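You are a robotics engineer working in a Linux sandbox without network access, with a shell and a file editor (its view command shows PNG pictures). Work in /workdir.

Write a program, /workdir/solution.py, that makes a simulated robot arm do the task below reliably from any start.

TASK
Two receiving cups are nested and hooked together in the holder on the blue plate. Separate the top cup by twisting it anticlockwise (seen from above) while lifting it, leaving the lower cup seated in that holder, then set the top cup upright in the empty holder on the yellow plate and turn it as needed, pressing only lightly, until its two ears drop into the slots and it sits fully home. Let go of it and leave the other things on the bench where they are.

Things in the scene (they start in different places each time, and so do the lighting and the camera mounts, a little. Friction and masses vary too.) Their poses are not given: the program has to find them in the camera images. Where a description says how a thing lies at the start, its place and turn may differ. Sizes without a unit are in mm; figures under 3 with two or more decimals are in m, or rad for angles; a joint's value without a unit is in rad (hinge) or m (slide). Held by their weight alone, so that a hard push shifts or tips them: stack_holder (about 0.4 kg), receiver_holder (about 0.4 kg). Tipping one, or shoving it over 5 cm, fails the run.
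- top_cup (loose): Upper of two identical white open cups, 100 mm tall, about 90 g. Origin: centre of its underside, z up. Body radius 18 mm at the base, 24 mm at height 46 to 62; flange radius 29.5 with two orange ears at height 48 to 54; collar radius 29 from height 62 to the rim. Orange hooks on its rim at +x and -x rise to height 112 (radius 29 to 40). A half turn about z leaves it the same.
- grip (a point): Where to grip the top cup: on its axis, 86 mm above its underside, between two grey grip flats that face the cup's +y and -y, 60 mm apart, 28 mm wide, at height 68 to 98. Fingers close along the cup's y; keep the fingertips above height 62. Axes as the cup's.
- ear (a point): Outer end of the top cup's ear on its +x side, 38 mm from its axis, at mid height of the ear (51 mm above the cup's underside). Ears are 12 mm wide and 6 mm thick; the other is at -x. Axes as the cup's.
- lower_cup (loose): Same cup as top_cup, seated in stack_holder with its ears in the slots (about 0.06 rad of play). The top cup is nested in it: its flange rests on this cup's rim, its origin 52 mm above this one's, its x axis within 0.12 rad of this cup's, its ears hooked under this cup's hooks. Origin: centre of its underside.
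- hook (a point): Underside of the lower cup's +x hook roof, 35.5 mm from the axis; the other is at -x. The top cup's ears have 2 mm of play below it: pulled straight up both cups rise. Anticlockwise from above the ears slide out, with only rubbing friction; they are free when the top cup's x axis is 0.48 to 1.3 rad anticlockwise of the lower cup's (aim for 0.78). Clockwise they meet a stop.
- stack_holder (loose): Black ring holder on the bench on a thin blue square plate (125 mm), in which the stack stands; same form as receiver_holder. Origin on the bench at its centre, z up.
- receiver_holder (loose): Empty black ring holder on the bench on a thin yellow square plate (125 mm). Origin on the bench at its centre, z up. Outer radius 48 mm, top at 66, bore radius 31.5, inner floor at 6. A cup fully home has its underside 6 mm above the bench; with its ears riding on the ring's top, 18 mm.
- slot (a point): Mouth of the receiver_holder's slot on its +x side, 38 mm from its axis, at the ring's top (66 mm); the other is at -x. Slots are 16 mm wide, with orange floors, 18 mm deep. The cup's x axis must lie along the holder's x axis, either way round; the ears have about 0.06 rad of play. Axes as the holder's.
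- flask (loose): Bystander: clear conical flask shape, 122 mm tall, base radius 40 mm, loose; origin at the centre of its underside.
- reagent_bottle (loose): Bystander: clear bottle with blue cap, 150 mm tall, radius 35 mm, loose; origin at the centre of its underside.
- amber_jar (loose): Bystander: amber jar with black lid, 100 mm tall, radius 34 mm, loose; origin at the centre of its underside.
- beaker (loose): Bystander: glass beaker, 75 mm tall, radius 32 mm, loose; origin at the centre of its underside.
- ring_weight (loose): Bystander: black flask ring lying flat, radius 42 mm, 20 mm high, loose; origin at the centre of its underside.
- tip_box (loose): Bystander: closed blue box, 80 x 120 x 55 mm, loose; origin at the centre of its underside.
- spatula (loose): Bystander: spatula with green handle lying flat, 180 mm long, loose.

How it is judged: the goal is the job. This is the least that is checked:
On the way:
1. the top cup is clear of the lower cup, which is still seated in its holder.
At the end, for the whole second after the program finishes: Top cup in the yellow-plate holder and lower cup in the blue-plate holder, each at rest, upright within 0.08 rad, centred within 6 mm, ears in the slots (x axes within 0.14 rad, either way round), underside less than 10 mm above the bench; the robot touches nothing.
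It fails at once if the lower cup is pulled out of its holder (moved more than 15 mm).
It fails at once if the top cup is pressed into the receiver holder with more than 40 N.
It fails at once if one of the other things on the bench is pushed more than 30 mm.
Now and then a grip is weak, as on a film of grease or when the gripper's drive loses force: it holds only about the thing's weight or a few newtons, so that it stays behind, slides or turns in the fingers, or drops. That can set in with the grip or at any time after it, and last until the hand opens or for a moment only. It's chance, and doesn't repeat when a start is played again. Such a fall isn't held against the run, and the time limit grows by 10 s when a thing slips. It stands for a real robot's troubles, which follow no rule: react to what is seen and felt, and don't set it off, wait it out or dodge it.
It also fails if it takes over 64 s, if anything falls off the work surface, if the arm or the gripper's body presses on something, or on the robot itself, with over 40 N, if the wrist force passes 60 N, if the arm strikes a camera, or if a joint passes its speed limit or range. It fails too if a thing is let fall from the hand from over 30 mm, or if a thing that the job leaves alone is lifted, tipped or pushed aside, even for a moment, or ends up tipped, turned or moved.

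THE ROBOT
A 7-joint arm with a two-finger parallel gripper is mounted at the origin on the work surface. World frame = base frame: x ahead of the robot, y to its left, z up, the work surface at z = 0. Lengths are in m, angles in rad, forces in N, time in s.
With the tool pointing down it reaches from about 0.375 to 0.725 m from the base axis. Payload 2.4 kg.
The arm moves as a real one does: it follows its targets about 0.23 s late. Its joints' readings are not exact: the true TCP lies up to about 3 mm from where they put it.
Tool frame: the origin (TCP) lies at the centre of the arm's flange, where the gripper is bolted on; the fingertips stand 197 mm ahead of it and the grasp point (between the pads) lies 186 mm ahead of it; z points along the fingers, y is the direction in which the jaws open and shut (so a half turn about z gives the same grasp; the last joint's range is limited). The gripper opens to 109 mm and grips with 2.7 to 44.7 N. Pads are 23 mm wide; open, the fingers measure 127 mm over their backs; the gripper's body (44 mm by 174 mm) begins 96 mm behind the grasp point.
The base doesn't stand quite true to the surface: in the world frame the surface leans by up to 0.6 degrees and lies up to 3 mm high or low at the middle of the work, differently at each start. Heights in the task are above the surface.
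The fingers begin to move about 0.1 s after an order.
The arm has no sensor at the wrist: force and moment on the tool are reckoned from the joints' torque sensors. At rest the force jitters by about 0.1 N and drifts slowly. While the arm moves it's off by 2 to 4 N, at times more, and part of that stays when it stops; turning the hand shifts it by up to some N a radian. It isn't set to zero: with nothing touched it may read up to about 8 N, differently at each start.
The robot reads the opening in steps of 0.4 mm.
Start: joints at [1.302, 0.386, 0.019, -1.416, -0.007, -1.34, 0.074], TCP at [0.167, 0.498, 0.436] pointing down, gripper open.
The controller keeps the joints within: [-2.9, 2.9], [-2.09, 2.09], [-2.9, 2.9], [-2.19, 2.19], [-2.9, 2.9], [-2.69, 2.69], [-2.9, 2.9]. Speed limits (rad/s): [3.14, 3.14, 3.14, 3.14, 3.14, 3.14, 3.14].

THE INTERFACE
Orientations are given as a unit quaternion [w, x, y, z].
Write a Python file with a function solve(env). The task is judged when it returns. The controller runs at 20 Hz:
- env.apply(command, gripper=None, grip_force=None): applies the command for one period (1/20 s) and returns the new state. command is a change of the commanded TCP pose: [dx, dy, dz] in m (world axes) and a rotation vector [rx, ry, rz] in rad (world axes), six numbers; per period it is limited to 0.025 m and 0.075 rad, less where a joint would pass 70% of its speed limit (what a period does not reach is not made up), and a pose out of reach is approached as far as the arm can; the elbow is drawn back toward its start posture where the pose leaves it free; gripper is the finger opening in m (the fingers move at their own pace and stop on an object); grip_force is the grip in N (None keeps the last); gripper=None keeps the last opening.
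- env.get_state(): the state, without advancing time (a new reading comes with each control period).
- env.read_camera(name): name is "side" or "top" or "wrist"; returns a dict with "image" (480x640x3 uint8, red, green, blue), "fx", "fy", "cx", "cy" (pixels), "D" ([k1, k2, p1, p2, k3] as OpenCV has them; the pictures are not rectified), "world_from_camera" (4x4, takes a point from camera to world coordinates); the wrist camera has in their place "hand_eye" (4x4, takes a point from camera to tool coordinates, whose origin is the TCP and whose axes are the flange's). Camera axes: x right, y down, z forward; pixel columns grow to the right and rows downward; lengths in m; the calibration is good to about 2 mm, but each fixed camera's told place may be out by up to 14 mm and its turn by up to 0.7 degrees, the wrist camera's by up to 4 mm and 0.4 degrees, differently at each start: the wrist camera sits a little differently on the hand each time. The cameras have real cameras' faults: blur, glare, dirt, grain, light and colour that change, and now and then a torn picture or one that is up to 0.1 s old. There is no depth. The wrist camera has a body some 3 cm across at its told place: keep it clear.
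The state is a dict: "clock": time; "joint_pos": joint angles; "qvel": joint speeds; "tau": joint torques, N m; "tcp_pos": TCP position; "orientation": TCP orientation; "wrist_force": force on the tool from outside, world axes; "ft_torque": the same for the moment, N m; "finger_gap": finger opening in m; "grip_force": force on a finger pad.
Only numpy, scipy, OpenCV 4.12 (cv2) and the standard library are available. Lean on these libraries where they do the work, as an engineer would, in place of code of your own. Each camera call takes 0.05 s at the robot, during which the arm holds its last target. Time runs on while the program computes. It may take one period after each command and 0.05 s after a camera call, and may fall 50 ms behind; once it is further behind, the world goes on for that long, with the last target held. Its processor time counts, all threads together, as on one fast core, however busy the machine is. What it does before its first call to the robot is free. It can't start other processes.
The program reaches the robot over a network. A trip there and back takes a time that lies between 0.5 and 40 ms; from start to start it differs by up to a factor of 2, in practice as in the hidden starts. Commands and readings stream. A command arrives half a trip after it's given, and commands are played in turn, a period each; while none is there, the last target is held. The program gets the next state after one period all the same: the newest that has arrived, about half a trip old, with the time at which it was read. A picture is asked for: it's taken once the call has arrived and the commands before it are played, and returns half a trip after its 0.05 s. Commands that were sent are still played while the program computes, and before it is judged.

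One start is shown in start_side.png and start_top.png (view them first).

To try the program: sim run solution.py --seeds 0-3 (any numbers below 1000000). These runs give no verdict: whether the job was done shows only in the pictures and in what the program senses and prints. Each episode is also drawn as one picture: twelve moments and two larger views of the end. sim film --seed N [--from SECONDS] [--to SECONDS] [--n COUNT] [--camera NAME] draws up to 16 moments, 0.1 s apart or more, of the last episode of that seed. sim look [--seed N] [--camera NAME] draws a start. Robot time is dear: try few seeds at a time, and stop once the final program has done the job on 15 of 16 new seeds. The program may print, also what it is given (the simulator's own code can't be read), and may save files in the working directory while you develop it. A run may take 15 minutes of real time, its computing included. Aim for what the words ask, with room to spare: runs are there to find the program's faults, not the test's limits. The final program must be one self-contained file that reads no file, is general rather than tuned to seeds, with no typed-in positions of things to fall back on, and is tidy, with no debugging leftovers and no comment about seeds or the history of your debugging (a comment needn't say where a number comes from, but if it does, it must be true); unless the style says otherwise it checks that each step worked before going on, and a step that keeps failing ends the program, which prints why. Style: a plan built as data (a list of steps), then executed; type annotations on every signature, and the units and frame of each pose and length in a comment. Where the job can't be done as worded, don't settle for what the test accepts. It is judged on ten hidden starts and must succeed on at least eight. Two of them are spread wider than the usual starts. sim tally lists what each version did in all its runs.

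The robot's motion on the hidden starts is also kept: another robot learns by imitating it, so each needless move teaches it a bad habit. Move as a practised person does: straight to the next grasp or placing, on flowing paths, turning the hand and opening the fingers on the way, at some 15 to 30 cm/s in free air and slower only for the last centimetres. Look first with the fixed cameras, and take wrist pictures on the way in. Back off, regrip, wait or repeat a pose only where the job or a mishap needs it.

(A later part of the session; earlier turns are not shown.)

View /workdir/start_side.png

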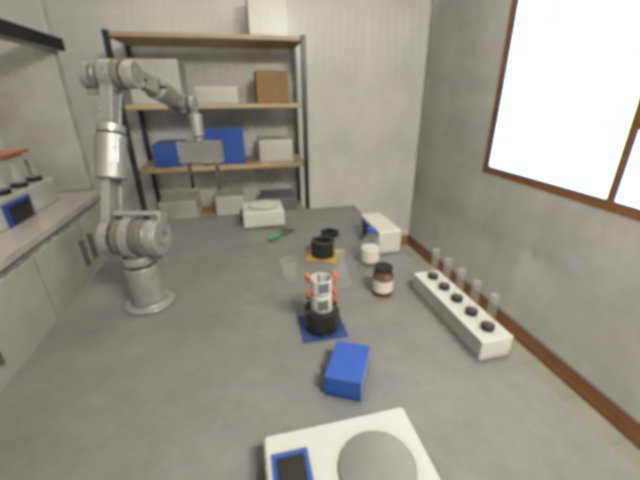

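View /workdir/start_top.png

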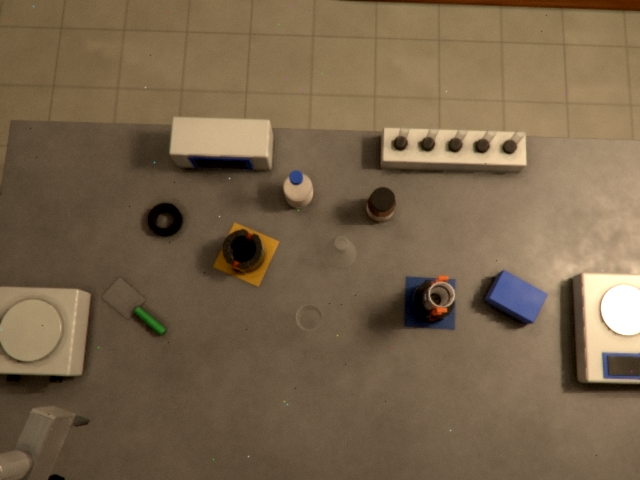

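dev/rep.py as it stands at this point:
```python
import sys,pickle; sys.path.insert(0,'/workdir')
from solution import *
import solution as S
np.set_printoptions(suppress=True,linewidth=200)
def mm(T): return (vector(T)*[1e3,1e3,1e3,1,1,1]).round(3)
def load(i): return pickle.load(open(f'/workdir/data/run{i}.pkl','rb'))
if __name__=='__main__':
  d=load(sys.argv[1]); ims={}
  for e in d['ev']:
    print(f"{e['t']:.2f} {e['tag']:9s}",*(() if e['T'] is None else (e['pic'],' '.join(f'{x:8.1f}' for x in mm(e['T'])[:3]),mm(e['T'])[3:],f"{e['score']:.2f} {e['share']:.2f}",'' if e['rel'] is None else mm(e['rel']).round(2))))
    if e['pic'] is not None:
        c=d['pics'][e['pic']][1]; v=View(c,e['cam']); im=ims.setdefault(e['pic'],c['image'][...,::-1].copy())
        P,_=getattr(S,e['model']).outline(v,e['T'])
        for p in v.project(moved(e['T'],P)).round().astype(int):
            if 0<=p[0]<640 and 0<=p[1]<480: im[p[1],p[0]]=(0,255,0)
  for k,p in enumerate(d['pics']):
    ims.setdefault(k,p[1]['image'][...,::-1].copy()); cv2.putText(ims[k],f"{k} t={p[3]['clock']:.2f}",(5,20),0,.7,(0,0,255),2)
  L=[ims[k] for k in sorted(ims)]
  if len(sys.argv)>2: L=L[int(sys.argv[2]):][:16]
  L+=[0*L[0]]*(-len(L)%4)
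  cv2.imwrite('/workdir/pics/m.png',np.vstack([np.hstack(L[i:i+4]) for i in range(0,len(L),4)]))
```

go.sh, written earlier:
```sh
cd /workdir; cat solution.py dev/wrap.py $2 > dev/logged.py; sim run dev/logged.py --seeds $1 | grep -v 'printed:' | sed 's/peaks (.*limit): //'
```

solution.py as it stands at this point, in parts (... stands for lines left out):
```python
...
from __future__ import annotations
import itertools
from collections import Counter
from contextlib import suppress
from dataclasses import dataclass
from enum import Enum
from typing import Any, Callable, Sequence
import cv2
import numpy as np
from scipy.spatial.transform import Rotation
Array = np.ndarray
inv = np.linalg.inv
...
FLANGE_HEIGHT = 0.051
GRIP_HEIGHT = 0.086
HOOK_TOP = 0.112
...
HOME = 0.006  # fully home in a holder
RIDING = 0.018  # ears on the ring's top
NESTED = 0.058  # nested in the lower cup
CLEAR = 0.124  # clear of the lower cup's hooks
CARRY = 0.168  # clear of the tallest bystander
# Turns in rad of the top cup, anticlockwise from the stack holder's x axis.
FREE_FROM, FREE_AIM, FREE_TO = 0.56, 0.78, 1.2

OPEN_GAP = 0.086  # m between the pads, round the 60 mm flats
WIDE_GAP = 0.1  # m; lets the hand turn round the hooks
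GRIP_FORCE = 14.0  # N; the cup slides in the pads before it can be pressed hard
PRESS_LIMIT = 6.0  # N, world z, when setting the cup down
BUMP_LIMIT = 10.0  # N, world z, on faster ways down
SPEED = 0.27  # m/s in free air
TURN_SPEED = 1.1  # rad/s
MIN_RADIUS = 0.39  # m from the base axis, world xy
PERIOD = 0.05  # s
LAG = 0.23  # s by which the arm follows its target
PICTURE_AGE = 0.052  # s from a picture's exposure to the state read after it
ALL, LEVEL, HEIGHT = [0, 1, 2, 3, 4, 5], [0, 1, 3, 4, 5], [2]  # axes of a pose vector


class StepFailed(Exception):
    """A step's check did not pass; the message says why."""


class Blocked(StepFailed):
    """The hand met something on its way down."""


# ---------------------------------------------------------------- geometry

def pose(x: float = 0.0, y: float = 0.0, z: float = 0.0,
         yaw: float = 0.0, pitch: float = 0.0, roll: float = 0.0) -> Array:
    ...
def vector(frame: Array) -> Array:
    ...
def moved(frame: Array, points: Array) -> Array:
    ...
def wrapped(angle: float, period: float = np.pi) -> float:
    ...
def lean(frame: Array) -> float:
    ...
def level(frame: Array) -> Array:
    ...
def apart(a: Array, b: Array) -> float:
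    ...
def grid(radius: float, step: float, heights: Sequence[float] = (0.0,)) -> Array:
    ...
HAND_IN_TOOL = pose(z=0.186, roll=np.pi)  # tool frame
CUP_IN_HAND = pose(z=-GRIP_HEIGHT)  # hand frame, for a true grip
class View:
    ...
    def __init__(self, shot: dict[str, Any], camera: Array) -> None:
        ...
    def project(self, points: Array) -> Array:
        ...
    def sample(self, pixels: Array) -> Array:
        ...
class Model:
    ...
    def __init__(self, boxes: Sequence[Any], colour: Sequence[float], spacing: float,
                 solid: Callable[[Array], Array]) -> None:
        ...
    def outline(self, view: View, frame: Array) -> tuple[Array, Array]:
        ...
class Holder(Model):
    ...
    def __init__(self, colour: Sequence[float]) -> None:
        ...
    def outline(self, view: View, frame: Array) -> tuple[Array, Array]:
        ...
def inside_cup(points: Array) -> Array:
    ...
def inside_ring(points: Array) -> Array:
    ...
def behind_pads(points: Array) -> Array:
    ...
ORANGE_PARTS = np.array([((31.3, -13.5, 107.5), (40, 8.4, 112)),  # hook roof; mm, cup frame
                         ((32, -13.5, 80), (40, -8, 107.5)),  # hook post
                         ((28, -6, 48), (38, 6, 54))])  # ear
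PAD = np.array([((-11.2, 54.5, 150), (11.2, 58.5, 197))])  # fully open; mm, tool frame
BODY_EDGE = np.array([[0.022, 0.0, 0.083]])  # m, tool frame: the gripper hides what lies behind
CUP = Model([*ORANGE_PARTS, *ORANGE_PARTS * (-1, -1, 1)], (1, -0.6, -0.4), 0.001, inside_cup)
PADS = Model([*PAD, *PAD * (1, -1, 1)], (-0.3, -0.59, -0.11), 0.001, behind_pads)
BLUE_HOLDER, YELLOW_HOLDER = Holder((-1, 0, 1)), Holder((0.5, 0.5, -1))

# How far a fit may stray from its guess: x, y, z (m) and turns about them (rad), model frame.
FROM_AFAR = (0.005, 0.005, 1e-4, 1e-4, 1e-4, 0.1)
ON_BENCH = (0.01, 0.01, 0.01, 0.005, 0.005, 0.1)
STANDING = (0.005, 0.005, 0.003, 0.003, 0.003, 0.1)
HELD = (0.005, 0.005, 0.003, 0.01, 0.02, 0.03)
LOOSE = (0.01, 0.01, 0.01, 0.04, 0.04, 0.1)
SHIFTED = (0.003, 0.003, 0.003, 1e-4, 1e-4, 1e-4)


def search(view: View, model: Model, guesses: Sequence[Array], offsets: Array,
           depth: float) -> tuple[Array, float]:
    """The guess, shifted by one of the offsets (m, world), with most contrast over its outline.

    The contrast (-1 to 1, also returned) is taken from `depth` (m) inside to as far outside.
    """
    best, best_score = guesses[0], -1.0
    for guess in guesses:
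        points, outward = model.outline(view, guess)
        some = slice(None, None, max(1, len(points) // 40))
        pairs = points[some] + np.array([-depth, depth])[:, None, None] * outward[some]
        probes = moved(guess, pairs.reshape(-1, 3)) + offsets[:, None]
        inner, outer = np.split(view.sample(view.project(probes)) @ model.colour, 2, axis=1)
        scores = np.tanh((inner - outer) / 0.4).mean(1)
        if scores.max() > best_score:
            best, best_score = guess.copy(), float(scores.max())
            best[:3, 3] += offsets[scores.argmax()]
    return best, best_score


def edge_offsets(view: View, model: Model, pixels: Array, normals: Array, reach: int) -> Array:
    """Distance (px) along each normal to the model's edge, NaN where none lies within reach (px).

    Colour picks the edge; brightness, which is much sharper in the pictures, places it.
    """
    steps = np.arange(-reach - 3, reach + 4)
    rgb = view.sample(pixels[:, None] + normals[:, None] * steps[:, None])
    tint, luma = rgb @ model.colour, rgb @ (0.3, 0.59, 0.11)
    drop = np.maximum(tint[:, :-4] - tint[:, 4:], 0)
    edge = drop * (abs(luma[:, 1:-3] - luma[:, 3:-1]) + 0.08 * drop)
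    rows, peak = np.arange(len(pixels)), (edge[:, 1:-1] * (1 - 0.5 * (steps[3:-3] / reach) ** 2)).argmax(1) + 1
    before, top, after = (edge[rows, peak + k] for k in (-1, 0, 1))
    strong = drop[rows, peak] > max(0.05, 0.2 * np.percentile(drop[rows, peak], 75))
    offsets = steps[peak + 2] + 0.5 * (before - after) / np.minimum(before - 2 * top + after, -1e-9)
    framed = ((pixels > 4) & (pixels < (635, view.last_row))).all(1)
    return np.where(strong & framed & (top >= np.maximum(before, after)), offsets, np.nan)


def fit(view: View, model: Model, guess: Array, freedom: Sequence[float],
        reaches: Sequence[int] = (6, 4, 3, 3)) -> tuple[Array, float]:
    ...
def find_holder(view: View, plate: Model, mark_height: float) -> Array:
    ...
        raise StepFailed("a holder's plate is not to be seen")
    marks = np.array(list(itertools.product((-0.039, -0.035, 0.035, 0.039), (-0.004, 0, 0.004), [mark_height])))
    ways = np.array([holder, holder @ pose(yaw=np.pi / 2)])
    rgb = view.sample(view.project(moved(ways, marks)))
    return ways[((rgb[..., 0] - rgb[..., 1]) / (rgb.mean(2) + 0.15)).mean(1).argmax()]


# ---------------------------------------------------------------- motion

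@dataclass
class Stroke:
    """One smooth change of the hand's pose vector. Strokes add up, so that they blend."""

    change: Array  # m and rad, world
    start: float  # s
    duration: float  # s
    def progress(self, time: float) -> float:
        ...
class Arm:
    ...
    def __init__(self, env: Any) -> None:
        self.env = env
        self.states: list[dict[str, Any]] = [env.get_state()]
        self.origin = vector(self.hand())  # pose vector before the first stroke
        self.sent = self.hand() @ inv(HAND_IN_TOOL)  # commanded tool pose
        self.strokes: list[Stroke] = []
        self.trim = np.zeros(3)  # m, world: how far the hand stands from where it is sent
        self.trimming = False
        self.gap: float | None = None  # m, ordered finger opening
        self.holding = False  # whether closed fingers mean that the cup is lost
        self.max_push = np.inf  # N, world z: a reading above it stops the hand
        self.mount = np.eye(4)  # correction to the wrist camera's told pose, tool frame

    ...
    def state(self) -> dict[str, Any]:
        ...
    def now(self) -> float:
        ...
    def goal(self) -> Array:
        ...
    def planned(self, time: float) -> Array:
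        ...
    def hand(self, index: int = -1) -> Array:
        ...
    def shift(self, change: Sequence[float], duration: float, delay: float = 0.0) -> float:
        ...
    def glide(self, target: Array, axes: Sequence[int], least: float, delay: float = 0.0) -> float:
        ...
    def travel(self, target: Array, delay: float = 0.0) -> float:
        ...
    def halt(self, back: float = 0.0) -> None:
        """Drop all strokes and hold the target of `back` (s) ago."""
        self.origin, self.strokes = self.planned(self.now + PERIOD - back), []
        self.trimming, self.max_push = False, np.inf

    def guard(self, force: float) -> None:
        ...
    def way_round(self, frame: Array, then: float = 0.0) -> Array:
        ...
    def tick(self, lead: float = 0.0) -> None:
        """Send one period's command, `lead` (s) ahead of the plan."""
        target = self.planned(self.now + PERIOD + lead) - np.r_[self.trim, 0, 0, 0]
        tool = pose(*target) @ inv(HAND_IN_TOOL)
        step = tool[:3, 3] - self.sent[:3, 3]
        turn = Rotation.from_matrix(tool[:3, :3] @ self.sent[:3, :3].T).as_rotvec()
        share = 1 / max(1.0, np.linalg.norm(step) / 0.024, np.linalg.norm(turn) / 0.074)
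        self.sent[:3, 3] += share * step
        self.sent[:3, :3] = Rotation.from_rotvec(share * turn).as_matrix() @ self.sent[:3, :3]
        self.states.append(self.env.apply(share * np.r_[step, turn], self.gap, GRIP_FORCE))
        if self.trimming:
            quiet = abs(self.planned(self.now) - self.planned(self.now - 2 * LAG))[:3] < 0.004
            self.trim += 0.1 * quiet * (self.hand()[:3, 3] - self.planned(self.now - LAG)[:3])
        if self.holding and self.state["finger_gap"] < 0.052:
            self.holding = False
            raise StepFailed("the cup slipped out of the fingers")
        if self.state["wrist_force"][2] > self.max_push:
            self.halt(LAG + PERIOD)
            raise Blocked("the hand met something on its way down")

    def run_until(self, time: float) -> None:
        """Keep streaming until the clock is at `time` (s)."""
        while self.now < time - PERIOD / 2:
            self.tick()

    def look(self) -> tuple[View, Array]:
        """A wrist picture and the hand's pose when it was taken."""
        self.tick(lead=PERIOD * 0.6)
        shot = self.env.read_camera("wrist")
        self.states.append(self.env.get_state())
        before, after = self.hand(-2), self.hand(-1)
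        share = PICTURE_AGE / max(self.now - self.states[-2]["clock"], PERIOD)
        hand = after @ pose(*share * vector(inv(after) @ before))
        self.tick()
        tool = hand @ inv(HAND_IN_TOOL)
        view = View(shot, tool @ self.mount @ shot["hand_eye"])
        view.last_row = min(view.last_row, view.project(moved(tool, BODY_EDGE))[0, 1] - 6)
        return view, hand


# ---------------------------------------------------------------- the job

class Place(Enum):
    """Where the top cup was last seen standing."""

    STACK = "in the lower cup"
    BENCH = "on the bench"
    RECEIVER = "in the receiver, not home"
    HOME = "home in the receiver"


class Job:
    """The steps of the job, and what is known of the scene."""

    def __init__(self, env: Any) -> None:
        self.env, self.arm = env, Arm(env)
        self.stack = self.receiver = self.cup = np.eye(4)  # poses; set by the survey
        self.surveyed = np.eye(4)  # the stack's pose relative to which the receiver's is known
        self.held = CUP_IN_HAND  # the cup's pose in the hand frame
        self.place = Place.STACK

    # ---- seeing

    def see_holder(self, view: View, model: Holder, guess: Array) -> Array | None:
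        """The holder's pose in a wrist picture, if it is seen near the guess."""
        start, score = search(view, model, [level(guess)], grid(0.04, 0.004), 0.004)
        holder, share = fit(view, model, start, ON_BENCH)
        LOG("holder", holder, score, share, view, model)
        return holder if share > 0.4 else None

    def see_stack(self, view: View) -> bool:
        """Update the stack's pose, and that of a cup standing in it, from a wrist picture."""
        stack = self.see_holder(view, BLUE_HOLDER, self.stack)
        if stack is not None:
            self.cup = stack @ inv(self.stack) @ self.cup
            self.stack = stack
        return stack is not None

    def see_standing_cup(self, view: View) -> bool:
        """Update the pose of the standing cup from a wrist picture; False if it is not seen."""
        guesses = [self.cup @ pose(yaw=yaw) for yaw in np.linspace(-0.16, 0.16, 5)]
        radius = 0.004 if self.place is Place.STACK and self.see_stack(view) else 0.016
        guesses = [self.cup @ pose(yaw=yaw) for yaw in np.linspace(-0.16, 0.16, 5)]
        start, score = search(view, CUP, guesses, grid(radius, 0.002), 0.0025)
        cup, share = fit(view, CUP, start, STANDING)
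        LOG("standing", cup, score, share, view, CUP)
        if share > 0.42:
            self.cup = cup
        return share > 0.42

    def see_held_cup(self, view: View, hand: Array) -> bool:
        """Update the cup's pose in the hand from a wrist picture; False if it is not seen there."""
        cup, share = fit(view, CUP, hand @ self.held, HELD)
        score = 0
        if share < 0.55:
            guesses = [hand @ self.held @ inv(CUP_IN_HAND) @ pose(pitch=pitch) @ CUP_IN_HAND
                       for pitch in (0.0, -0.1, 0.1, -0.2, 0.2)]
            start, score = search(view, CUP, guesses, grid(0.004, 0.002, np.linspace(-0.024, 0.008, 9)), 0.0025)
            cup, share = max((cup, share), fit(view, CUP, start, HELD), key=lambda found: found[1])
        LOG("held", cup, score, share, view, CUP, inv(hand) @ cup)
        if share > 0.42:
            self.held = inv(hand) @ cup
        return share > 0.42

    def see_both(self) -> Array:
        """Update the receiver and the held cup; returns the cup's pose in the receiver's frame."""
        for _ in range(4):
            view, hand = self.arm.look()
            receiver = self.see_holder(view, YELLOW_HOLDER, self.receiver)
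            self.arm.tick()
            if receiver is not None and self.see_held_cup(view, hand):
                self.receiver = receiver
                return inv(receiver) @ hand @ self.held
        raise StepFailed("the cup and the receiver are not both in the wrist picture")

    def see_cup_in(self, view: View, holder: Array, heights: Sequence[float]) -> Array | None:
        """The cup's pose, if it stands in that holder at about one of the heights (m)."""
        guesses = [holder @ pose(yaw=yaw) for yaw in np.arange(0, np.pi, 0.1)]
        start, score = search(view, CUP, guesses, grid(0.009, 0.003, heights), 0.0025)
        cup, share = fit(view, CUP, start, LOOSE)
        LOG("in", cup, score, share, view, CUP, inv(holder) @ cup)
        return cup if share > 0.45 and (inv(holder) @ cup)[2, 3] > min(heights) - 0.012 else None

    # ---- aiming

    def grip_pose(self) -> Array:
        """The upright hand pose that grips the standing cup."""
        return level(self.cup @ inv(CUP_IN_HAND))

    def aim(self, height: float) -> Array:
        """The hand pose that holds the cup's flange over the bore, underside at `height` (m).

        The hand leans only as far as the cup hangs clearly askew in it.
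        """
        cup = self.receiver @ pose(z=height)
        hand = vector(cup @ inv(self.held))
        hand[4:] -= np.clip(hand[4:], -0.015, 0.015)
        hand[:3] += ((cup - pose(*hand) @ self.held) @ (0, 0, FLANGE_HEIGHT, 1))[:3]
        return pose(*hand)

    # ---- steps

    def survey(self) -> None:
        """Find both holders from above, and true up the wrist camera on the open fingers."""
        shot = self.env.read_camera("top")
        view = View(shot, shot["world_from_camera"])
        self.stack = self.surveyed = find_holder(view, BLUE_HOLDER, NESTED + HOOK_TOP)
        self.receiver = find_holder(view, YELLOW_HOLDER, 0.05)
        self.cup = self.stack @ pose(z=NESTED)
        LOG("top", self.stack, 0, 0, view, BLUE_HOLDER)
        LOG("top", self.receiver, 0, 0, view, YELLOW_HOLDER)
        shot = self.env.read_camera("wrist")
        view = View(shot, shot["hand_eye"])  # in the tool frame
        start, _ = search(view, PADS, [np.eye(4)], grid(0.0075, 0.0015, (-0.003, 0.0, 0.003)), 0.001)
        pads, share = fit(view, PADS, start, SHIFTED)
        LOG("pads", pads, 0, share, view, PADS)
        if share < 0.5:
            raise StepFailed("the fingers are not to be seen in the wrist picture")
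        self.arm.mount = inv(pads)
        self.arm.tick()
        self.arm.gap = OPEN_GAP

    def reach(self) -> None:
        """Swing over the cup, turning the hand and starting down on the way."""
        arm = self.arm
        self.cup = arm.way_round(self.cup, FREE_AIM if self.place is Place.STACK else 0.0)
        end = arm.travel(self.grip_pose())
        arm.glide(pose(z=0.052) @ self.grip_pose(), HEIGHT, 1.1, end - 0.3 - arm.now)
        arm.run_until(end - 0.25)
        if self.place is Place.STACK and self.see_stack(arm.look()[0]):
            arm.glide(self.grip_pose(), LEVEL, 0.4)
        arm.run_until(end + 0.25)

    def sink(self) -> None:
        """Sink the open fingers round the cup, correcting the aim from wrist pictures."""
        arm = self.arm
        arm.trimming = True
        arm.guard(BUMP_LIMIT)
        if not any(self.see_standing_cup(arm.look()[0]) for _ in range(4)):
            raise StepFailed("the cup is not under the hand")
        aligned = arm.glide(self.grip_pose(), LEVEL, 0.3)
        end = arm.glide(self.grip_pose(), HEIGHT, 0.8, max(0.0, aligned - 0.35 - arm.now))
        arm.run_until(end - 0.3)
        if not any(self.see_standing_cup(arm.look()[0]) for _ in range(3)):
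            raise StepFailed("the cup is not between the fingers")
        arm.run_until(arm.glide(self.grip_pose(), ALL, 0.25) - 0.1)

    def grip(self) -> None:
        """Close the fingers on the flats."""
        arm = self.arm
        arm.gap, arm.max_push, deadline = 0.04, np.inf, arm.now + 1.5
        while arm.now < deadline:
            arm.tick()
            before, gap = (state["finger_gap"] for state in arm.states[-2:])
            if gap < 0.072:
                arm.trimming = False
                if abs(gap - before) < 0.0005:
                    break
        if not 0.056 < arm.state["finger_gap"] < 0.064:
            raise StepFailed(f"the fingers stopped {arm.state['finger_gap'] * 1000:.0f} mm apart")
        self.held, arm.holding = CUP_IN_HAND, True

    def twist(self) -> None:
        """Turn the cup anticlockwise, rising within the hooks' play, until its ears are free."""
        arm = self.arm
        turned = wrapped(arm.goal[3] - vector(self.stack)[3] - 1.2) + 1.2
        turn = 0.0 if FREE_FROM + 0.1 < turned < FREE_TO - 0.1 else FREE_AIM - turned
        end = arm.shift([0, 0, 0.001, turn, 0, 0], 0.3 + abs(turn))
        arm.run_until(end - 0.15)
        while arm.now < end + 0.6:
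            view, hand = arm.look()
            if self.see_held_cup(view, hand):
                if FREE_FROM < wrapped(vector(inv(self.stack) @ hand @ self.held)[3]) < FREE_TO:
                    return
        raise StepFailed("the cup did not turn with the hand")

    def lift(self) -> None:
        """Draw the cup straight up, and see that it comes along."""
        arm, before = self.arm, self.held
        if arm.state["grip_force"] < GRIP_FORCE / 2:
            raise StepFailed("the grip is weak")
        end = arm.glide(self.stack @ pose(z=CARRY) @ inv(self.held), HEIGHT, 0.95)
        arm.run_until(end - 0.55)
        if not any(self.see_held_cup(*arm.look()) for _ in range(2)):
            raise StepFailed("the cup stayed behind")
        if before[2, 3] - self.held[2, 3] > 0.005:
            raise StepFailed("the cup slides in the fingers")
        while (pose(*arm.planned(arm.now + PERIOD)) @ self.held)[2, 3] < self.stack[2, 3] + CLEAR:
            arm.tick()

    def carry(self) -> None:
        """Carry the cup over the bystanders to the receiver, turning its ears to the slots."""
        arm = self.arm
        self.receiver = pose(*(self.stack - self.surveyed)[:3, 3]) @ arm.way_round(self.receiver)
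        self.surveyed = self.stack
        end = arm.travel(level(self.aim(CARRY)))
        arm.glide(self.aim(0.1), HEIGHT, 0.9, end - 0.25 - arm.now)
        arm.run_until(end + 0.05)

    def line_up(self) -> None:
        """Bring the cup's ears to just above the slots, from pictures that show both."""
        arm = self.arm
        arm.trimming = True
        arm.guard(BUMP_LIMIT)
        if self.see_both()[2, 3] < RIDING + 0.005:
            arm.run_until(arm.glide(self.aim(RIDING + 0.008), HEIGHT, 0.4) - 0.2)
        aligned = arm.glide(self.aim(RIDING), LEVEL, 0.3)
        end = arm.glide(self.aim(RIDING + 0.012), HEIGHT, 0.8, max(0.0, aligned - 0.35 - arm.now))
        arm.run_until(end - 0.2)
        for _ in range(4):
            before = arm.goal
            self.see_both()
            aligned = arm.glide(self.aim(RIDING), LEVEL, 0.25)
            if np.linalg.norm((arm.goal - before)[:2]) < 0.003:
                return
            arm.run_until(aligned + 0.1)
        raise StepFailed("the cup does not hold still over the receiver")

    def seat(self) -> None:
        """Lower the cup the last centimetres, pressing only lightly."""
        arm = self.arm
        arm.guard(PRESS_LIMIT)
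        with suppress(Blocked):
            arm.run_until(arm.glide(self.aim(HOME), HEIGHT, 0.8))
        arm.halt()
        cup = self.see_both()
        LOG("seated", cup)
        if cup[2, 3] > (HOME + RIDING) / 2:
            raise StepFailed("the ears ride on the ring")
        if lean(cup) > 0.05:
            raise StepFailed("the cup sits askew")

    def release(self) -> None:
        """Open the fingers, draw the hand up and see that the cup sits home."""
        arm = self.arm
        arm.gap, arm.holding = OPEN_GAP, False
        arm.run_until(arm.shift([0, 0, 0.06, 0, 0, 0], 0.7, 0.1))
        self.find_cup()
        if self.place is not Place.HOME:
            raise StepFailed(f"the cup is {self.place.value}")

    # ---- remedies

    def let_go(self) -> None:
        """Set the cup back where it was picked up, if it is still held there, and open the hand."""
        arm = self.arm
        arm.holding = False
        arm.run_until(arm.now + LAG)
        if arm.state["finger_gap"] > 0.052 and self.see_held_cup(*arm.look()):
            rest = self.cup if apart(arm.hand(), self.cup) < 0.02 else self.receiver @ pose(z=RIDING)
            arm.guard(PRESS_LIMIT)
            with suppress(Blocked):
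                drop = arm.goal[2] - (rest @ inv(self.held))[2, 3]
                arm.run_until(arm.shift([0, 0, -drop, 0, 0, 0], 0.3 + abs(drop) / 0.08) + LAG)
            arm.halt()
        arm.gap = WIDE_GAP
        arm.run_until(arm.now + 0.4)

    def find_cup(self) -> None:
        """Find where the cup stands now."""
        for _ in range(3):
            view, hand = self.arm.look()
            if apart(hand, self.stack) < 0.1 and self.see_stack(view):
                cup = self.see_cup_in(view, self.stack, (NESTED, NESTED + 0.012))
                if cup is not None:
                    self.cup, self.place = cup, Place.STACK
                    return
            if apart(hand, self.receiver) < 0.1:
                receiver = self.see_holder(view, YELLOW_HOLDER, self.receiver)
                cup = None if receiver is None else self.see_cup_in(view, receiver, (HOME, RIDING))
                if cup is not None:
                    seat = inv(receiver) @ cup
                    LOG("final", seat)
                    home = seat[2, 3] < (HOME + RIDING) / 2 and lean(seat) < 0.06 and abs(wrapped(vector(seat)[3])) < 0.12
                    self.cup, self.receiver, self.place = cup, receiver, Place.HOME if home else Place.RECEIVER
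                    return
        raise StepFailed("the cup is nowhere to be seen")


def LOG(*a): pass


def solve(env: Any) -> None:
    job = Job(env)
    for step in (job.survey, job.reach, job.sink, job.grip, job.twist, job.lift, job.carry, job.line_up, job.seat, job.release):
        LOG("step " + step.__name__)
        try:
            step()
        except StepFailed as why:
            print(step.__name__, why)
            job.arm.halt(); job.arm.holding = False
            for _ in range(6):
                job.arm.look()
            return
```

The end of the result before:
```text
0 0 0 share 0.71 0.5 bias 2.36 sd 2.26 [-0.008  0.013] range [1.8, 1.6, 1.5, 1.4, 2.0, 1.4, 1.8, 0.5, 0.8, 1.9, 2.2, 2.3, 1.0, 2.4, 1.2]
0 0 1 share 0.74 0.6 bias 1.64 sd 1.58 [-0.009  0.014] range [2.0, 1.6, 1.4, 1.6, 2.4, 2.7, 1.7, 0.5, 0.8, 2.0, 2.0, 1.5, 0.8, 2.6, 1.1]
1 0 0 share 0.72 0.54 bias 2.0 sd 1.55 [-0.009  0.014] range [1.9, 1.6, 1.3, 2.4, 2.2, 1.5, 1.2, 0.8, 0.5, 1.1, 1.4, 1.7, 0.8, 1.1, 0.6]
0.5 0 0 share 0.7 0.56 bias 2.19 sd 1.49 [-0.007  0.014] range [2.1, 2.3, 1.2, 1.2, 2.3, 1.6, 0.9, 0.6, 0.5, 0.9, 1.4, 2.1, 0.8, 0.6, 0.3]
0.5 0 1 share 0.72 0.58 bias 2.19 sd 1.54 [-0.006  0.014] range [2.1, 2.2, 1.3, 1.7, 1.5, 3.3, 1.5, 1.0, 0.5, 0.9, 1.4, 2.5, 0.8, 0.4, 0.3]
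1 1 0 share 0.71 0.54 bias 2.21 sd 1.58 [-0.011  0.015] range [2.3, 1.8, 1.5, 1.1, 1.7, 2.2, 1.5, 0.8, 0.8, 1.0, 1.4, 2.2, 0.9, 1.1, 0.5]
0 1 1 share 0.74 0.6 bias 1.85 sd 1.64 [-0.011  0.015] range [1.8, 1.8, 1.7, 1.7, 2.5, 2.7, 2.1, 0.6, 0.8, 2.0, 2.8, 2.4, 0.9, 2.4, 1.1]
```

```bash
cd /workdir; python3 - <<'E'
s=open('solution.py').read()
def rep(a,b):
    global s
    assert s.count(a)==1,(s.count(a),a); s=s.replace(a,b)
rep("    tint, luma = rgb @ model.colour, rgb @ (0.3, 0.59, 0.11)\n","    luma = rgb @ (0.3, 0.59, 0.11)\n    tint = 2 * (rgb @ model.colour) / (luma + 1)\n")
rep("BODY_EDGE))[0, 1] - 6)","BODY_EDGE))[0, 1] - 4)")
rep('''class Blocked(''','''class Lost(StepFailed):
    """The cup is no longer in the hand."""


class Blocked(''')
rep("GRIP_FORCE = 14.0","EMPTY_GAP = 0.057  # m; fingers closer than this are not on the cup\nGRIP_FORCE = 14.0")
rep('''        self.trimming = False
        self.gap:''','''        self.sent_log: list[Array] = []  # time (s) and commanded grasp point (m, world)
        self.misses: tuple[list[float], ...] = ([], [], [])  # m, samples of the trim along x, y, z
        self.gap:''')
rep("        self.trimming, self.max_push = False, np.inf\n","        self.max_push = np.inf\n")
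a=s.index("        if self.trimming:"); b=s.index('        if self.state["wrist_force"][2] > self.max_push')
s=s[:a]+'''        self.learn_trim()
        if self.holding and self.state["finger_gap"] < EMPTY_GAP:
            self.halt(LAG)
            raise Lost("the cup slipped out of the fingers")
'''+s[b:]
rep('''    def run_until(''','''    def learn_trim(self) -> None:
        """Compare reading and command along the axes on which the moving hand has come to rest."""
        self.sent_log.append(np.r_[self.now, (self.sent @ HAND_IN_TOOL)[:3, 3]])
        log = np.array(self.sent_log[-10:])
        spread = np.ptp(log[:, 1:], axis=0)
        if len(log) == 10 and spread.max() > 0.02:
            for axis in np.flatnonzero(spread < 0.004):
                sent = np.interp(self.now - LAG, log[:, 0], log[:, axis + 1])
                self.misses[axis].append(self.hand()[axis, 3] - sent)
                self.trim[axis] += 0.3 * (np.median(self.misses[axis][-30:]) - self.trim[axis])

    def run_until(''')
a=s.index("class Place(")
s=s[:a]+'''class Place(Enum):
    """Where the top cup was last seen standing."""

    STACK = "in the lower cup"
    BENCH = "on the bench"
    RECEIVER = "in the receiver, but not home"
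    HOME = "home in the receiver"
    UNKNOWN = "to be looked for"


class Job:
    """The steps of the job, and what is known of the scene."""

    def __init__(self, env: Any) -> None:
        self.env, self.arm = env, Arm(env)
        self.stack = self.receiver = self.cup = np.eye(4)  # poses; set by the survey
        self.receiver_seen = False  # by the wrist camera
        self.held = CUP_IN_HAND  # the cup's pose in the hand frame
        self.place = Place.STACK

    # ---- seeing

    def see_stack(self, view: View) -> bool:
        """Update the stack holder's pose from a wrist picture; False if it is not seen."""
        stack = track_holder(view, BLUE_HOLDER, self.stack)
        if stack is None:
            return False
        if not self.receiver_seen:  # the top camera errs much alike at both holders
            self.receiver = pose(*(stack - self.stack)[:3, 3]) @ self.receiver
        if self.place is Place.STACK:
            self.cup = stack @ inv(self.stack) @ self.cup
        self.stack = stack
        return True

    def see_receiver(self, view: View) -> bool:
        """Update the receiver's pose from a wrist picture; False if it is not seen."""
        receiver = track_holder(view, YELLOW_HOLDER, self.receiver)
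        if receiver is not None:
            self.receiver, self.receiver_seen = receiver, True
        return receiver is not None

    def see_standing_cup(self, view: View) -> bool:
        """Update the standing cup's pose from a wrist picture; False if it is not seen."""
        radius = 0.006 if self.place is Place.STACK and self.see_stack(view) else 0.024
        guesses = [self.cup @ pose(yaw=yaw) for yaw in np.linspace(-0.16, 0.16, 5)]
        cup, share = fit_cup(view, search(view, CUP, guesses, grid(radius, 0.002), 0.0025), STANDING)
        LOG("standing", cup, 0, share, view, CUP)
        if share > SEEN:
            self.cup = cup
        return share > SEEN

    def see_held_cup(self, view: View, hand: Array) -> bool:
        """Update the cup's pose in the hand from a wrist picture; False if it is not seen there."""
        cup, share = fit_cup(view, hand @ self.held, HELD)
        if share < 0.58:
            guesses = [hand @ self.held @ inv(CUP_IN_HAND) @ pose(pitch=pitch) @ CUP_IN_HAND
                       for pitch in (0.0, -0.1, 0.1, -0.2, 0.2)]
            start = search(view, CUP, guesses, grid(0.004, 0.002, np.linspace(-0.024, 0.012, 10)), 0.0025)
            cup, share = max((cup, share), fit_cup(view, start, HELD), key=lambda found: found[1])
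        LOG("held", cup, 0, share, view, CUP, inv(hand) @ cup)
        if share > SEEN:
            self.held = inv(hand) @ cup
        return share > SEEN

    def see_both(self) -> Array:
        """Update the receiver and the held cup; returns the cup's pose in the receiver's frame."""
        held = False
        for _ in range(4):
            view, hand = self.arm.look()
            held = self.see_held_cup(view, hand)
            self.arm.tick()
            if held and self.see_receiver(view):
                return inv(self.receiver) @ hand @ self.held
        raise StepFailed("the receiver is not under the cup") if held else Lost("the cup is not in the hand")

    def spot_cup(self) -> bool:
        """Look for the cup in whichever holder is below the hand, and note where it stands."""
        view, hand = self.arm.look()
        if apart(hand, self.receiver) < 0.1 and self.see_receiver(view):
            cup = find_cup_on(view, self.receiver, grid(0.009, 0.003, (HOME, RIDING)))
            if cup is not None:
                LOG("final", inv(self.receiver) @ cup)
                self.cup, self.place = cup, Place.HOME if is_home(inv(self.receiver) @ cup) else Place.RECEIVER
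                return True
        if apart(hand, self.stack) < 0.1 and self.see_stack(view):
            cup = find_cup_on(view, self.stack, grid(0.009, 0.003, (NESTED, NESTED + 0.012)))
            if cup is not None:
                self.cup, self.place = cup, Place.STACK
                return True
        return False

    def spot_cup_on_bench(self) -> bool:
        """Look for the cup standing on the bench round the hand."""
        view, hand = self.arm.look()
        below = pose(*hand[:2, 3], (self.stack[2, 3] + self.receiver[2, 3]) / 2)
        offsets = grid(0.2, 0.005)
        for holder in (self.stack, self.receiver):
            offsets = offsets[np.linalg.norm((offsets + below[:3, 3] - holder[:3, 3])[:, :2], axis=1) > 0.06]
        cup = find_cup_on(view, below, offsets)
        if cup is not None:
            self.cup, self.place = cup, Place.BENCH
        return cup is not None

    # ---- aiming

    def grip_pose(self) -> Array:
        """The upright hand pose that grips the standing cup."""
        return level(self.cup @ inv(CUP_IN_HAND))

    def aim(self, height: float) -> Array:
        """The hand pose that holds the cup's flange over the bore, underside at `height` (m).

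        The hand leans only as far as the cup hangs clearly askew in it.
        """
        cup = self.receiver @ pose(z=height)
        hand = vector(cup @ inv(self.held))
        hand[4:] -= np.clip(hand[4:], -0.02, 0.02)
        hand[:3] += ((cup - pose(*hand) @ self.held) @ (0, 0, FLANGE_HEIGHT, 1))[:3]
        return pose(*hand)

    def off_axis(self) -> float:
        """How far (m) the held cup's flange now is from the receiver's axis."""
        flange = inv(self.receiver) @ self.arm.hand() @ self.held @ (0, 0, FLANGE_HEIGHT, 1)
        return float(np.hypot(*flange[:2]))

    def rise_to(self, height: float) -> None:
        """Raise the grasp point to `height` (m, world z), if it is lower."""
        if self.arm.goal[2] < height - 0.002:
            self.arm.run_until(self.arm.glide(pose(z=height), HEIGHT, 0.5) - 0.1)

    # ---- steps

    def survey(self) -> None:
        """Find both holders from above, and true up the wrist camera on the open fingers."""
        shot = self.env.read_camera("top")
        view = View(shot, shot["world_from_camera"])
        self.stack = find_holder(view, BLUE_HOLDER, NESTED + HOOK_TOP)
        self.receiver = find_holder(view, YELLOW_HOLDER, 0.05)
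        self.cup = self.stack @ pose(z=NESTED)
        LOG("top", self.stack, 0, 0, view, BLUE_HOLDER)
        LOG("top", self.receiver, 0, 0, view, YELLOW_HOLDER)
        shot = self.env.read_camera("wrist")
        view = View(shot, shot["hand_eye"])  # in the tool frame
        start = search(view, PADS, [np.eye(4)], grid(0.0075, 0.0015, (-0.003, 0.0, 0.003)), 0.001)
        pads, share = fit(view, PADS, start, SHIFTED)
        LOG("pads", pads, 0, share, view, PADS)
        if share < 0.6:
            raise StepFailed("the fingers are not to be seen in the wrist picture")
        self.arm.mount = inv(pads)
        self.arm.tick()
        self.arm.gap = OPEN_GAP

    def reach(self) -> None:
        """Swing over the cup, turning the hand and starting down on the way."""
        arm = self.arm
        self.cup = arm.way_round(self.cup, FREE_AIM if self.place is Place.STACK else 0.0)
        if apart(arm.hand(), self.grip_pose()) < 0.012:
            return
        self.rise_to(CARRY + 0.03)
        end = arm.travel(self.grip_pose())
        arm.glide(pose(z=0.052) @ self.grip_pose(), HEIGHT, 1.1, max(0.0, end - 0.3 - arm.now))
        arm.run_until(end - 0.25)
        if self.place is Place.STACK and self.see_stack(arm.look()[0]):
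            arm.glide(self.grip_pose(), LEVEL, 0.4)
        arm.run_until(end + 0.25)

    def sink(self) -> None:
        """Sink the open fingers round the cup, correcting the aim from wrist pictures."""
        arm = self.arm
        arm.guard(BUMP_LIMIT)
        if not any(self.see_standing_cup(arm.look()[0]) for _ in range(4)):
            raise StepFailed("the cup is not under the hand")
        aligned = arm.glide(self.grip_pose(), LEVEL, 0.3)
        end = arm.glide(self.grip_pose(), HEIGHT, 0.8, max(0.0, aligned - 0.35 - arm.now))
        arm.run_until(end - 0.3)
        if not any(self.see_standing_cup(arm.look()[0]) for _ in range(3)):
            raise StepFailed("the cup is not between the fingers")
        arm.run_until(arm.glide(self.grip_pose(), ALL, 0.25) - 0.1)
        arm.max_push = np.inf

    def grip(self) -> None:
        """Close the fingers on the flats, and take the cup's weight within the hooks' play."""
        arm = self.arm
        arm.gap, deadline = 0.04, arm.now + 1.5
        arm.shift([0, 0, 0.0015, 0, 0, 0], 0.3)
        while arm.now < deadline:
            arm.tick()
            before, gap = (state["finger_gap"] for state in arm.states[-2:])
            if gap < 0.072 and abs(gap - before) < 0.0005:
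                break
        if not EMPTY_GAP < arm.state["finger_gap"] < 0.063:
            raise StepFailed(f"the fingers stopped {arm.state['finger_gap'] * 1000:.0f} mm apart")
        self.held, arm.holding = pose(z=-0.001) @ CUP_IN_HAND, True

    def twist(self) -> None:
        """Turn the cup anticlockwise, starting to lift it, until its ears are seen to be free."""
        arm = self.arm
        turned = wrapped(arm.goal[3] - vector(self.stack)[3] - 1.2) + 1.2
        turn = 0.0 if FREE_FROM + 0.1 < turned < FREE_TO - 0.1 else FREE_AIM - turned
        end = arm.shift([0, 0, 0.001, turn, 0, 0], 0.3 + abs(turn))
        arm.run_until(end - 0.15)
        while arm.now < end + 0.6:
            view, hand = arm.look()
            if self.see_held_cup(view, hand):
                if FREE_FROM < wrapped(vector(inv(self.stack) @ hand @ self.held)[3]) < FREE_TO:
                    return
        raise StepFailed("the cup did not turn with the hand")

    def lift(self) -> None:
        """Draw the cup straight up, and see that it comes along."""
        arm, before = self.arm, self.held
        if arm.state["grip_force"] < GRIP_FORCE / 2:
            raise StepFailed("the grip is weak")
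        end = arm.glide(self.stack @ pose(z=CARRY) @ inv(self.held), HEIGHT, 0.95)
        arm.run_until(end - 0.55)
        if not any(self.see_held_cup(*arm.look()) for _ in range(2)):
            raise Lost("the cup stayed behind")
        if before[2, 3] - self.held[2, 3] > 0.005:
            raise StepFailed("the cup slides in the fingers")
        clear = self.stack[2, 3] + (CLEAR if self.place is Place.STACK else CARRY - 0.02)
        while arm.now < end and (pose(*arm.planned(arm.now + PERIOD)) @ self.held)[2, 3] < clear:
            arm.tick()

    def carry(self) -> None:
        """Carry the cup over the bystanders to the receiver, turning its ears to the slots."""
        arm = self.arm
        self.receiver = arm.way_round(self.receiver)
        end = arm.travel(level(self.aim(CARRY)))
        arm.glide(self.aim(0.1), HEIGHT, 0.9, end - 0.25 - arm.now)
        arm.run_until(end + 0.05)

    def line_up(self) -> None:
        """Bring the cup's ears to just above the slots, from pictures that show both."""
        arm = self.arm
        self.receiver = arm.way_round(self.receiver)
        if self.see_both()[2, 3] < 0.075:
            self.rise_to(self.aim(RIDING + 0.008 if self.off_axis() < 0.008 else 0.08)[2, 3])
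        arm.guard(BUMP_LIMIT)
        aligned = arm.glide(self.aim(RIDING), LEVEL, 0.3)
        end = arm.glide(self.aim(RIDING + 0.01), HEIGHT, 0.8, max(0.0, aligned - 0.35 - arm.now))
        arm.run_until(end - 0.2)
        for _ in range(3):
            self.see_both()
            settled = arm.glide(self.aim(RIDING), LEVEL, 0.25) + 0.5
            while arm.now < settled and self.off_axis() > 0.0015:
                arm.tick()
            if self.off_axis() <= 0.0015:
                return
        raise StepFailed("the cup does not hold still over the bore")

    def seat(self) -> None:
        """Lower the cup the last centimetres, pressing only lightly."""
        arm = self.arm
        arm.guard(PRESS_LIMIT)
        with suppress(Blocked):
            arm.run_until(arm.glide(self.aim(HOME), HEIGHT, 0.8) + 0.05)
        arm.halt()
        cup = self.see_both()
        LOG("seated", cup)
        if not is_home(cup):
            raise StepFailed("the ears did not drop into the slots")

    def release(self) -> None:
        """Open the fingers, draw the hand up and see that the cup sits home."""
        arm = self.arm
        arm.gap, arm.holding = max(arm.gap or 0.0, OPEN_GAP), False
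        rise = max(0.0, self.receiver[2, 3] + HOME + GRIP_HEIGHT + 0.06 - arm.goal[2])
        arm.run_until(arm.shift([0, 0, rise, 0, 0, 0], 0.7, 0.1))
        if not any(self.spot_cup() and self.place is Place.HOME for _ in range(3)):
            raise StepFailed("the cup does not sit home")

    def let_go(self) -> None:
        """Open the hand; if the cup is still in it, set it down first."""
        arm = self.arm
        if arm.holding:
            arm.holding = False
            arm.run_until(arm.now + (LAG if arm.state["finger_gap"] > EMPTY_GAP else 0.0))
        if arm.gap is not None and arm.gap < EMPTY_GAP < arm.state["finger_gap"]:
            self.see_held_cup(*arm.look())
            rest = self.receiver @ pose(z=RIDING) if apart(arm.hand(), self.receiver) < 0.03 else self.cup
            drop = max(0.0, arm.goal[2] - (rest @ inv(self.held))[2, 3])
            arm.guard(PRESS_LIMIT)
            with suppress(Blocked):
                arm.run_until(arm.shift([0, 0, -drop, 0, 0, 0], 0.3 + drop / 0.06) + LAG)
            arm.halt()
        arm.gap = WIDE_GAP
        arm.run_until(arm.now + 0.45)

    def find_cup(self) -> None:
        """Find the cup: below the hand, on the bench round it, or else in either holder."""
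        arm = self.arm
        if self.spot_cup() or self.spot_cup():
            return
        self.rise_to(CARRY + GRIP_HEIGHT)
        arm.run_until(arm.now + 2 * LAG)
        if self.spot_cup() or self.spot_cup_on_bench():
            return
        for holder in sorted((self.stack, self.receiver), key=lambda holder: apart(holder, arm.hand())):
            arm.run_until(arm.travel(level(arm.way_round(holder))) + LAG)
            if self.spot_cup() or self.spot_cup_on_bench():
                return
        raise StepFailed("the cup is not to be seen standing anywhere; it may have fallen over")


# ---------------------------------------------------------------- the plan

@dataclass(frozen=True)
class Step:
    """A step of the plan."""

    name: str
    action: Callable[[Job], None]
    places: tuple[Place, ...]  # it is needed if the cup was last seen standing in one of these
    fallbacks: tuple[str, ...]  # where to go on after its first, second, ... failure


AWAY = (Place.STACK, Place.BENCH)
NOT_HOME = (*AWAY, Place.RECEIVER)
START_OVER = "let go"

PLAN = [
    Step("survey", Job.survey, (Place.STACK,), 3 * ("survey",)),
    Step("let go", Job.let_go, (Place.UNKNOWN,), ()),
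    Step("find the cup", Job.find_cup, (Place.UNKNOWN,), ()),
    Step("reach", Job.reach, NOT_HOME, ()),
    Step("sink", Job.sink, NOT_HOME, 2 * (START_OVER,)),
    Step("grip", Job.grip, NOT_HOME, 2 * (START_OVER,)),
    Step("twist", Job.twist, (Place.STACK,), 3 * (START_OVER,)),
    Step("lift", Job.lift, AWAY, 3 * (START_OVER,)),
    Step("carry", Job.carry, AWAY, 2 * (START_OVER,)),
    Step("line up", Job.line_up, NOT_HOME, ("line up", "line up", START_OVER)),
    Step("seat", Job.seat, NOT_HOME, ("line up", START_OVER, "line up", START_OVER)),
    Step("release", Job.release, (*NOT_HOME, Place.HOME), 2 * (START_OVER,)),
]


def LOG(*a): pass


def solve(env: Any) -> None:
    """Run the plan; a step that has used up its fallbacks ends the program."""
    job, names, index = Job(env), [step.name for step in PLAN], 0
    failures: Counter[str] = Counter()
    while index < len(PLAN):
        step = PLAN[index]
        try:
            if job.place in step.places:
                LOG("step " + step.name)
                step.action(job)
            index += 1
        except StepFailed as why:
            job.arm.halt()
            if failures[step.name] == len(step.fallbacks):
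                print(f"Giving up at '{step.name}': {why}.")
                return
            fallback = START_OVER if isinstance(why, Lost) else step.fallbacks[failures[step.name]]
            print(f"'{step.name}' failed: {why}. Going on from '{fallback}'.")
            failures[step.name] += 1
            if fallback == START_OVER:
                job.place = Place.UNKNOWN
            index = names.index(fallback)
    print("The top cup sits home in the receiver.")
'''
rep('''           depth: float) -> tuple[Array, float]:''','''           depth: float) -> Array:''')
rep("The contrast (-1 to 1, also returned) is taken","The contrast is taken")
rep("    return best, best_score\n","    return best\n")
rep('''SHIFTED = (0.003, 0.003, 0.003, 1e-4, 1e-4, 1e-4)
''','''SHIFTED = (0.003, 0.003, 0.003, 1e-4, 1e-4, 1e-4)
SEEN = 0.45  # share of an outline that must lie on edges for the thing to count as seen
''')
rep('''

# ---------------------------------------------------------------- motion''','''

def track_holder(view: View, model: Holder, guess: Array) -> Array | None:
    """The holder's pose in a wrist picture, if it is seen near the guess."""
    holder, share = fit(view, model, search(view, model, [level(guess)], grid(0.04, 0.004), 0.004), ON_BENCH)
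    LOG("holder", holder, 0, share, view, model)
    return holder if share > SEEN else None


def fit_cup(view: View, guess: Array, freedom: Sequence[float]) -> tuple[Array, float]:
    """The best of three fits from different distances, which the hooks fix only weakly."""
    ray = (guess @ (0, 0, HOOK_TOP, 1))[:3] - view.eye
    starts = [pose(*ray * along / np.linalg.norm(ray)) @ guess for along in (0.0, -0.004, 0.004)]
    return max((fit(view, CUP, start, freedom, (4, 3, 3)) for start in starts), key=lambda found: found[1])


def find_cup_on(view: View, base: Array, offsets: Array) -> Array | None:
    """The pose of a cup that stands at one of the offsets (m, world) from `base`, at any turn."""
    guesses = [base @ pose(yaw=yaw) for yaw in np.arange(0, np.pi, 0.13)]
    cup, share = fit_cup(view, search(view, CUP, guesses, offsets, 0.0025), LOOSE)
    LOG("on", cup, 0, share, view, CUP, inv(base) @ cup)
    return cup if share > SEEN and cup[2, 3] > base[2, 3] + offsets[:, 2].min() - 0.012 else None


def is_home(cup: Array) -> bool:
    """Whether a cup with that pose in a holder's frame is upright with its ears in the slots."""
    return cup[2, 3] < (HOME + RIDING) / 2 and lean(cup) < 0.065 and abs(wrapped(vector(cup)[3])) < 0.12


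# ---------------------------------------------------------------- motion''')
open('solution.py','w').write(s)
E
cat > dev/sum.py <<'E'
from rep import *
for i in range(int(sys.argv[1]),int(sys.argv[2])+1):
    d=load(i); ev=d['ev']; st=[(e['t'],e['tag'][5:]) for e in ev if e['tag'].startswith('step')]+[(99,'')]
    t=np.array([s['clock'] for s,c,g in d['log']]); F=np.array([s['wrist_force'][2] for s,c,g in d['log']])
    seg=[]
    for (a,n),(b,_) in zip(st,st[1:]):
        k=(t>a)&(t<=b)
        if k.any() and n in('grip','twist','line up','seat','release','let go'): seg.append(f"{n} {min(b,t[-1])-a:.1f}s {F[k].max()-np.median(F[(t>a-.4)&(t<=a)]):.0f}N")
    sh={}
    for e in ev:
        if e['share']: sh.setdefault(e['tag'],[]).append(e['share'])
    print(i,'; '.join(seg),'|',{k:round(min(v),2) for k,v in sh.items()})
    print('    seated',[mm(e['T']).round(2).tolist() for e in ev if e['tag']=='seated'],'heldz',[round(float(e['rel'][2,3])*1e3,1) for e in ev if e['tag']=='held'],'mingrip',min([s['grip_force'] for s,c,g in d['log'] if g==.04 and s['finger_gap']<.0605][1:] or [0]).__round__(1))
E
bash dev/go.sh 2,4,5,10-14 || true; python3 dev/sum.py 17 24
```

```text
seed 2: ran (12.12 s, 0.18 s of it while the program computed)
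  {'wrist_N': 6.11, 'joint_speed': 0.34}
    The top cup sits home in the receiver.
    run 17 t 10.8 final [0.021, -1.063, 5.33, 0.001, -0.003, 0.0]
seed 4: ran (12.7 s, 0.19 s of it while the program computed)
  {'wrist_N': 2.73, 'joint_speed': 0.34}
    The top cup sits home in the receiver.
    run 18 t 11.4 final [0.908, 0.067, 5.076, -0.002, -0.016, 0.004]
seed 5: ran (12.98 s, 0.13 s of it while the program computed)
  {'wrist_N': 11.77, 'joint_speed': 0.39}
    The top cup sits home in the receiver.
    run 19 t 11.7 final [1.47, 0.228, 4.301, -0.003, -0.022, 0.009]
seed 10: ran (13.02 s, 0.19 s of it while the program computed)
  {'wrist_N': 7.17, 'joint_speed': 0.34}
    The top cup sits home in the receiver.
    run 20 t 11.7 final [0.255, -1.057, 4.916, 0.001, -0.008, -0.007]
seed 11: ran (12.49 s, 0.12 s of it while the program computed)
  {'wrist_N': 3.77, 'joint_speed': 0.35}
    The top cup sits home in the receiver.
    run 21 t 11.2 final [0.045, 0.517, 4.572, -0.001, -0.013, 0.008]
seed 12: ran (13.21 s, 0.14 s of it while the program computed)
  {'wrist_N': 7.61, 'joint_speed': 0.37}
    The top cup sits home in the receiver.
    run 22 t 11.9 final [-0.69, 0.784, 4.466, 3.14, -0.001, -0.014]
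seed 13: ran (13.03 s, 0.15 s of it while the program computed)
  {'wrist_N': 14.74, 'joint_speed': 0.43}
    The top cup sits home in the receiver.
    run 23 t 11.7 final [0.713, 0.217, 6.083, -0.008, -0.009, 0.008]
seed 14: ran (14.1 s, 0.14 s of it while the program computed)
  {'wrist_N': 7.22, 'joint_speed': 0.35}
    The top cup sits home in the receiver.
    run 24 t 12.8 final [0.471, 0.917, 4.785, -0.001, -0.015, 0.008]
seed 2 drawn, picture: /workdir/pics/film_38_2.png
seed 4 drawn, picture: /workdir/pics/film_38_4.png
seed 5 drawn, picture: /workdir/pics/film_38_5.png
seed 10 drawn, picture: /workdir/pics/film_38_10.png
seed 11 drawn, picture: /workdir/pics/film_38_11.png
seed 12 drawn, picture: /workdir/pics/film_38_12.png
seed 13 drawn, picture: /workdir/pics/film_38_13.png
seed 14 drawn, picture: /workdir/pics/film_38_14.png
8 run
17 grip 0.4s 6N; twist 1.0s 5N; line up 1.2s 2N; seat 1.1s 6N; release 1.0s 7N | {'pads': 0.9, 'holder': 0.68, 'standing': 0.67, 'held': 0.72, 'on': 0.85}
    seated [[-0.46, -0.34, 6.32, 0.0, -0.0, 0.01]] heldz [-84.4, -84.2, -83.5, -83.0, -83.7] mingrip 13.9
18 grip 0.4s 1N; twist 1.0s -0N; line up 1.0s 3N; seat 1.1s 3N; release 1.0s 5N | {'pads': 0.88, 'holder': 0.74, 'standing': 0.57, 'held': 0.57, 'on': 0.84}
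    seated [[-0.14, 0.22, 7.54, -0.0, -0.0, 0.01]] heldz [-83.9, -85.6, -83.9, -83.9, -83.2] mingrip 14.0
19 grip 0.4s 2N; twist 1.1s 0N; line up 1.0s 3N; seat 1.1s 11N; release 1.0s 11N | {'pads': 0.93, 'holder': 0.65, 'standing': 0.64, 'held': 0.67, 'on': 0.82}
    seated [[0.13, 0.32, 6.02, 0.0, -0.0, 0.01]] heldz [-85.8, -85.5, -84.8, -85.4, -85.4] mingrip 13.9
20 grip 0.4s 6N; twist 1.1s 8N; line up 1.3s 1N; seat 1.1s 2N; release 1.0s 3N | {'pads': 0.9, 'holder': 0.79, 'standing': 0.68, 'held': 0.63, 'on': 0.83}
    seated [[-0.48, 0.34, 6.99, -0.0, 0.0, 0.01]] heldz [-80.8, -80.6, -79.8, -79.7, -79.7] mingrip 13.9
21 grip 0.4s 6N; twist 1.1s 5N; line up 1.0s 3N; seat 1.1s 2N; release 1.0s 2N | {'pads': 0.92, 'holder': 0.71, 'standing': 0.58, 'held': 0.7, 'on': 0.8}
    seated [[0.27, 0.1, 7.19, -0.01, -0.01, 0.01]] heldz [-84.7, -86.5, -85.5, -84.9, -85.7] mingrip 14.0
22 grip 0.4s 6N; twist 1.1s 9N; line up 1.1s 3N; seat 1.1s 1N; release 1.0s 1N | {'pads': 0.91, 'holder': 0.58, 'standing': 0.66, 'held': 0.61, 'on': 0.82}
    seated [[-1.08, -0.36, 6.74, 0.0, -0.0, -0.0]] heldz [-82.4, -83.1, -82.9, -82.7, -83.1] mingrip 13.9
23 grip 0.4s 1N; twist 1.1s 1N; line up 1.1s 2N; seat 1.1s 14N; release 1.0s 10N | {'pads': 0.89, 'holder': 0.72, 'standing': 0.67, 'held': 0.68, 'on': 0.83}
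    seated [[0.23, 0.43, 6.36, -0.0, -0.01, 0.01]] heldz [-84.7, -85.1, -84.6, -85.0, -85.1] mingrip 13.9
24 grip 0.4s 1N; twist 1.1s -0N; line up 1.1s 3N; seat 1.1s 7N; release 1.0s 7N | {'pads': 0.9, 'holder': 0.74, 'standing': 0.69, 'held': 0.73, 'on': 0.8}
    seated [[-0.58, 1.4, 5.37, 0.0, -0.0, 0.01]] heldz [-85.2, -84.8, -84.2, -83.8, -84.7] mingrip 14.0
```

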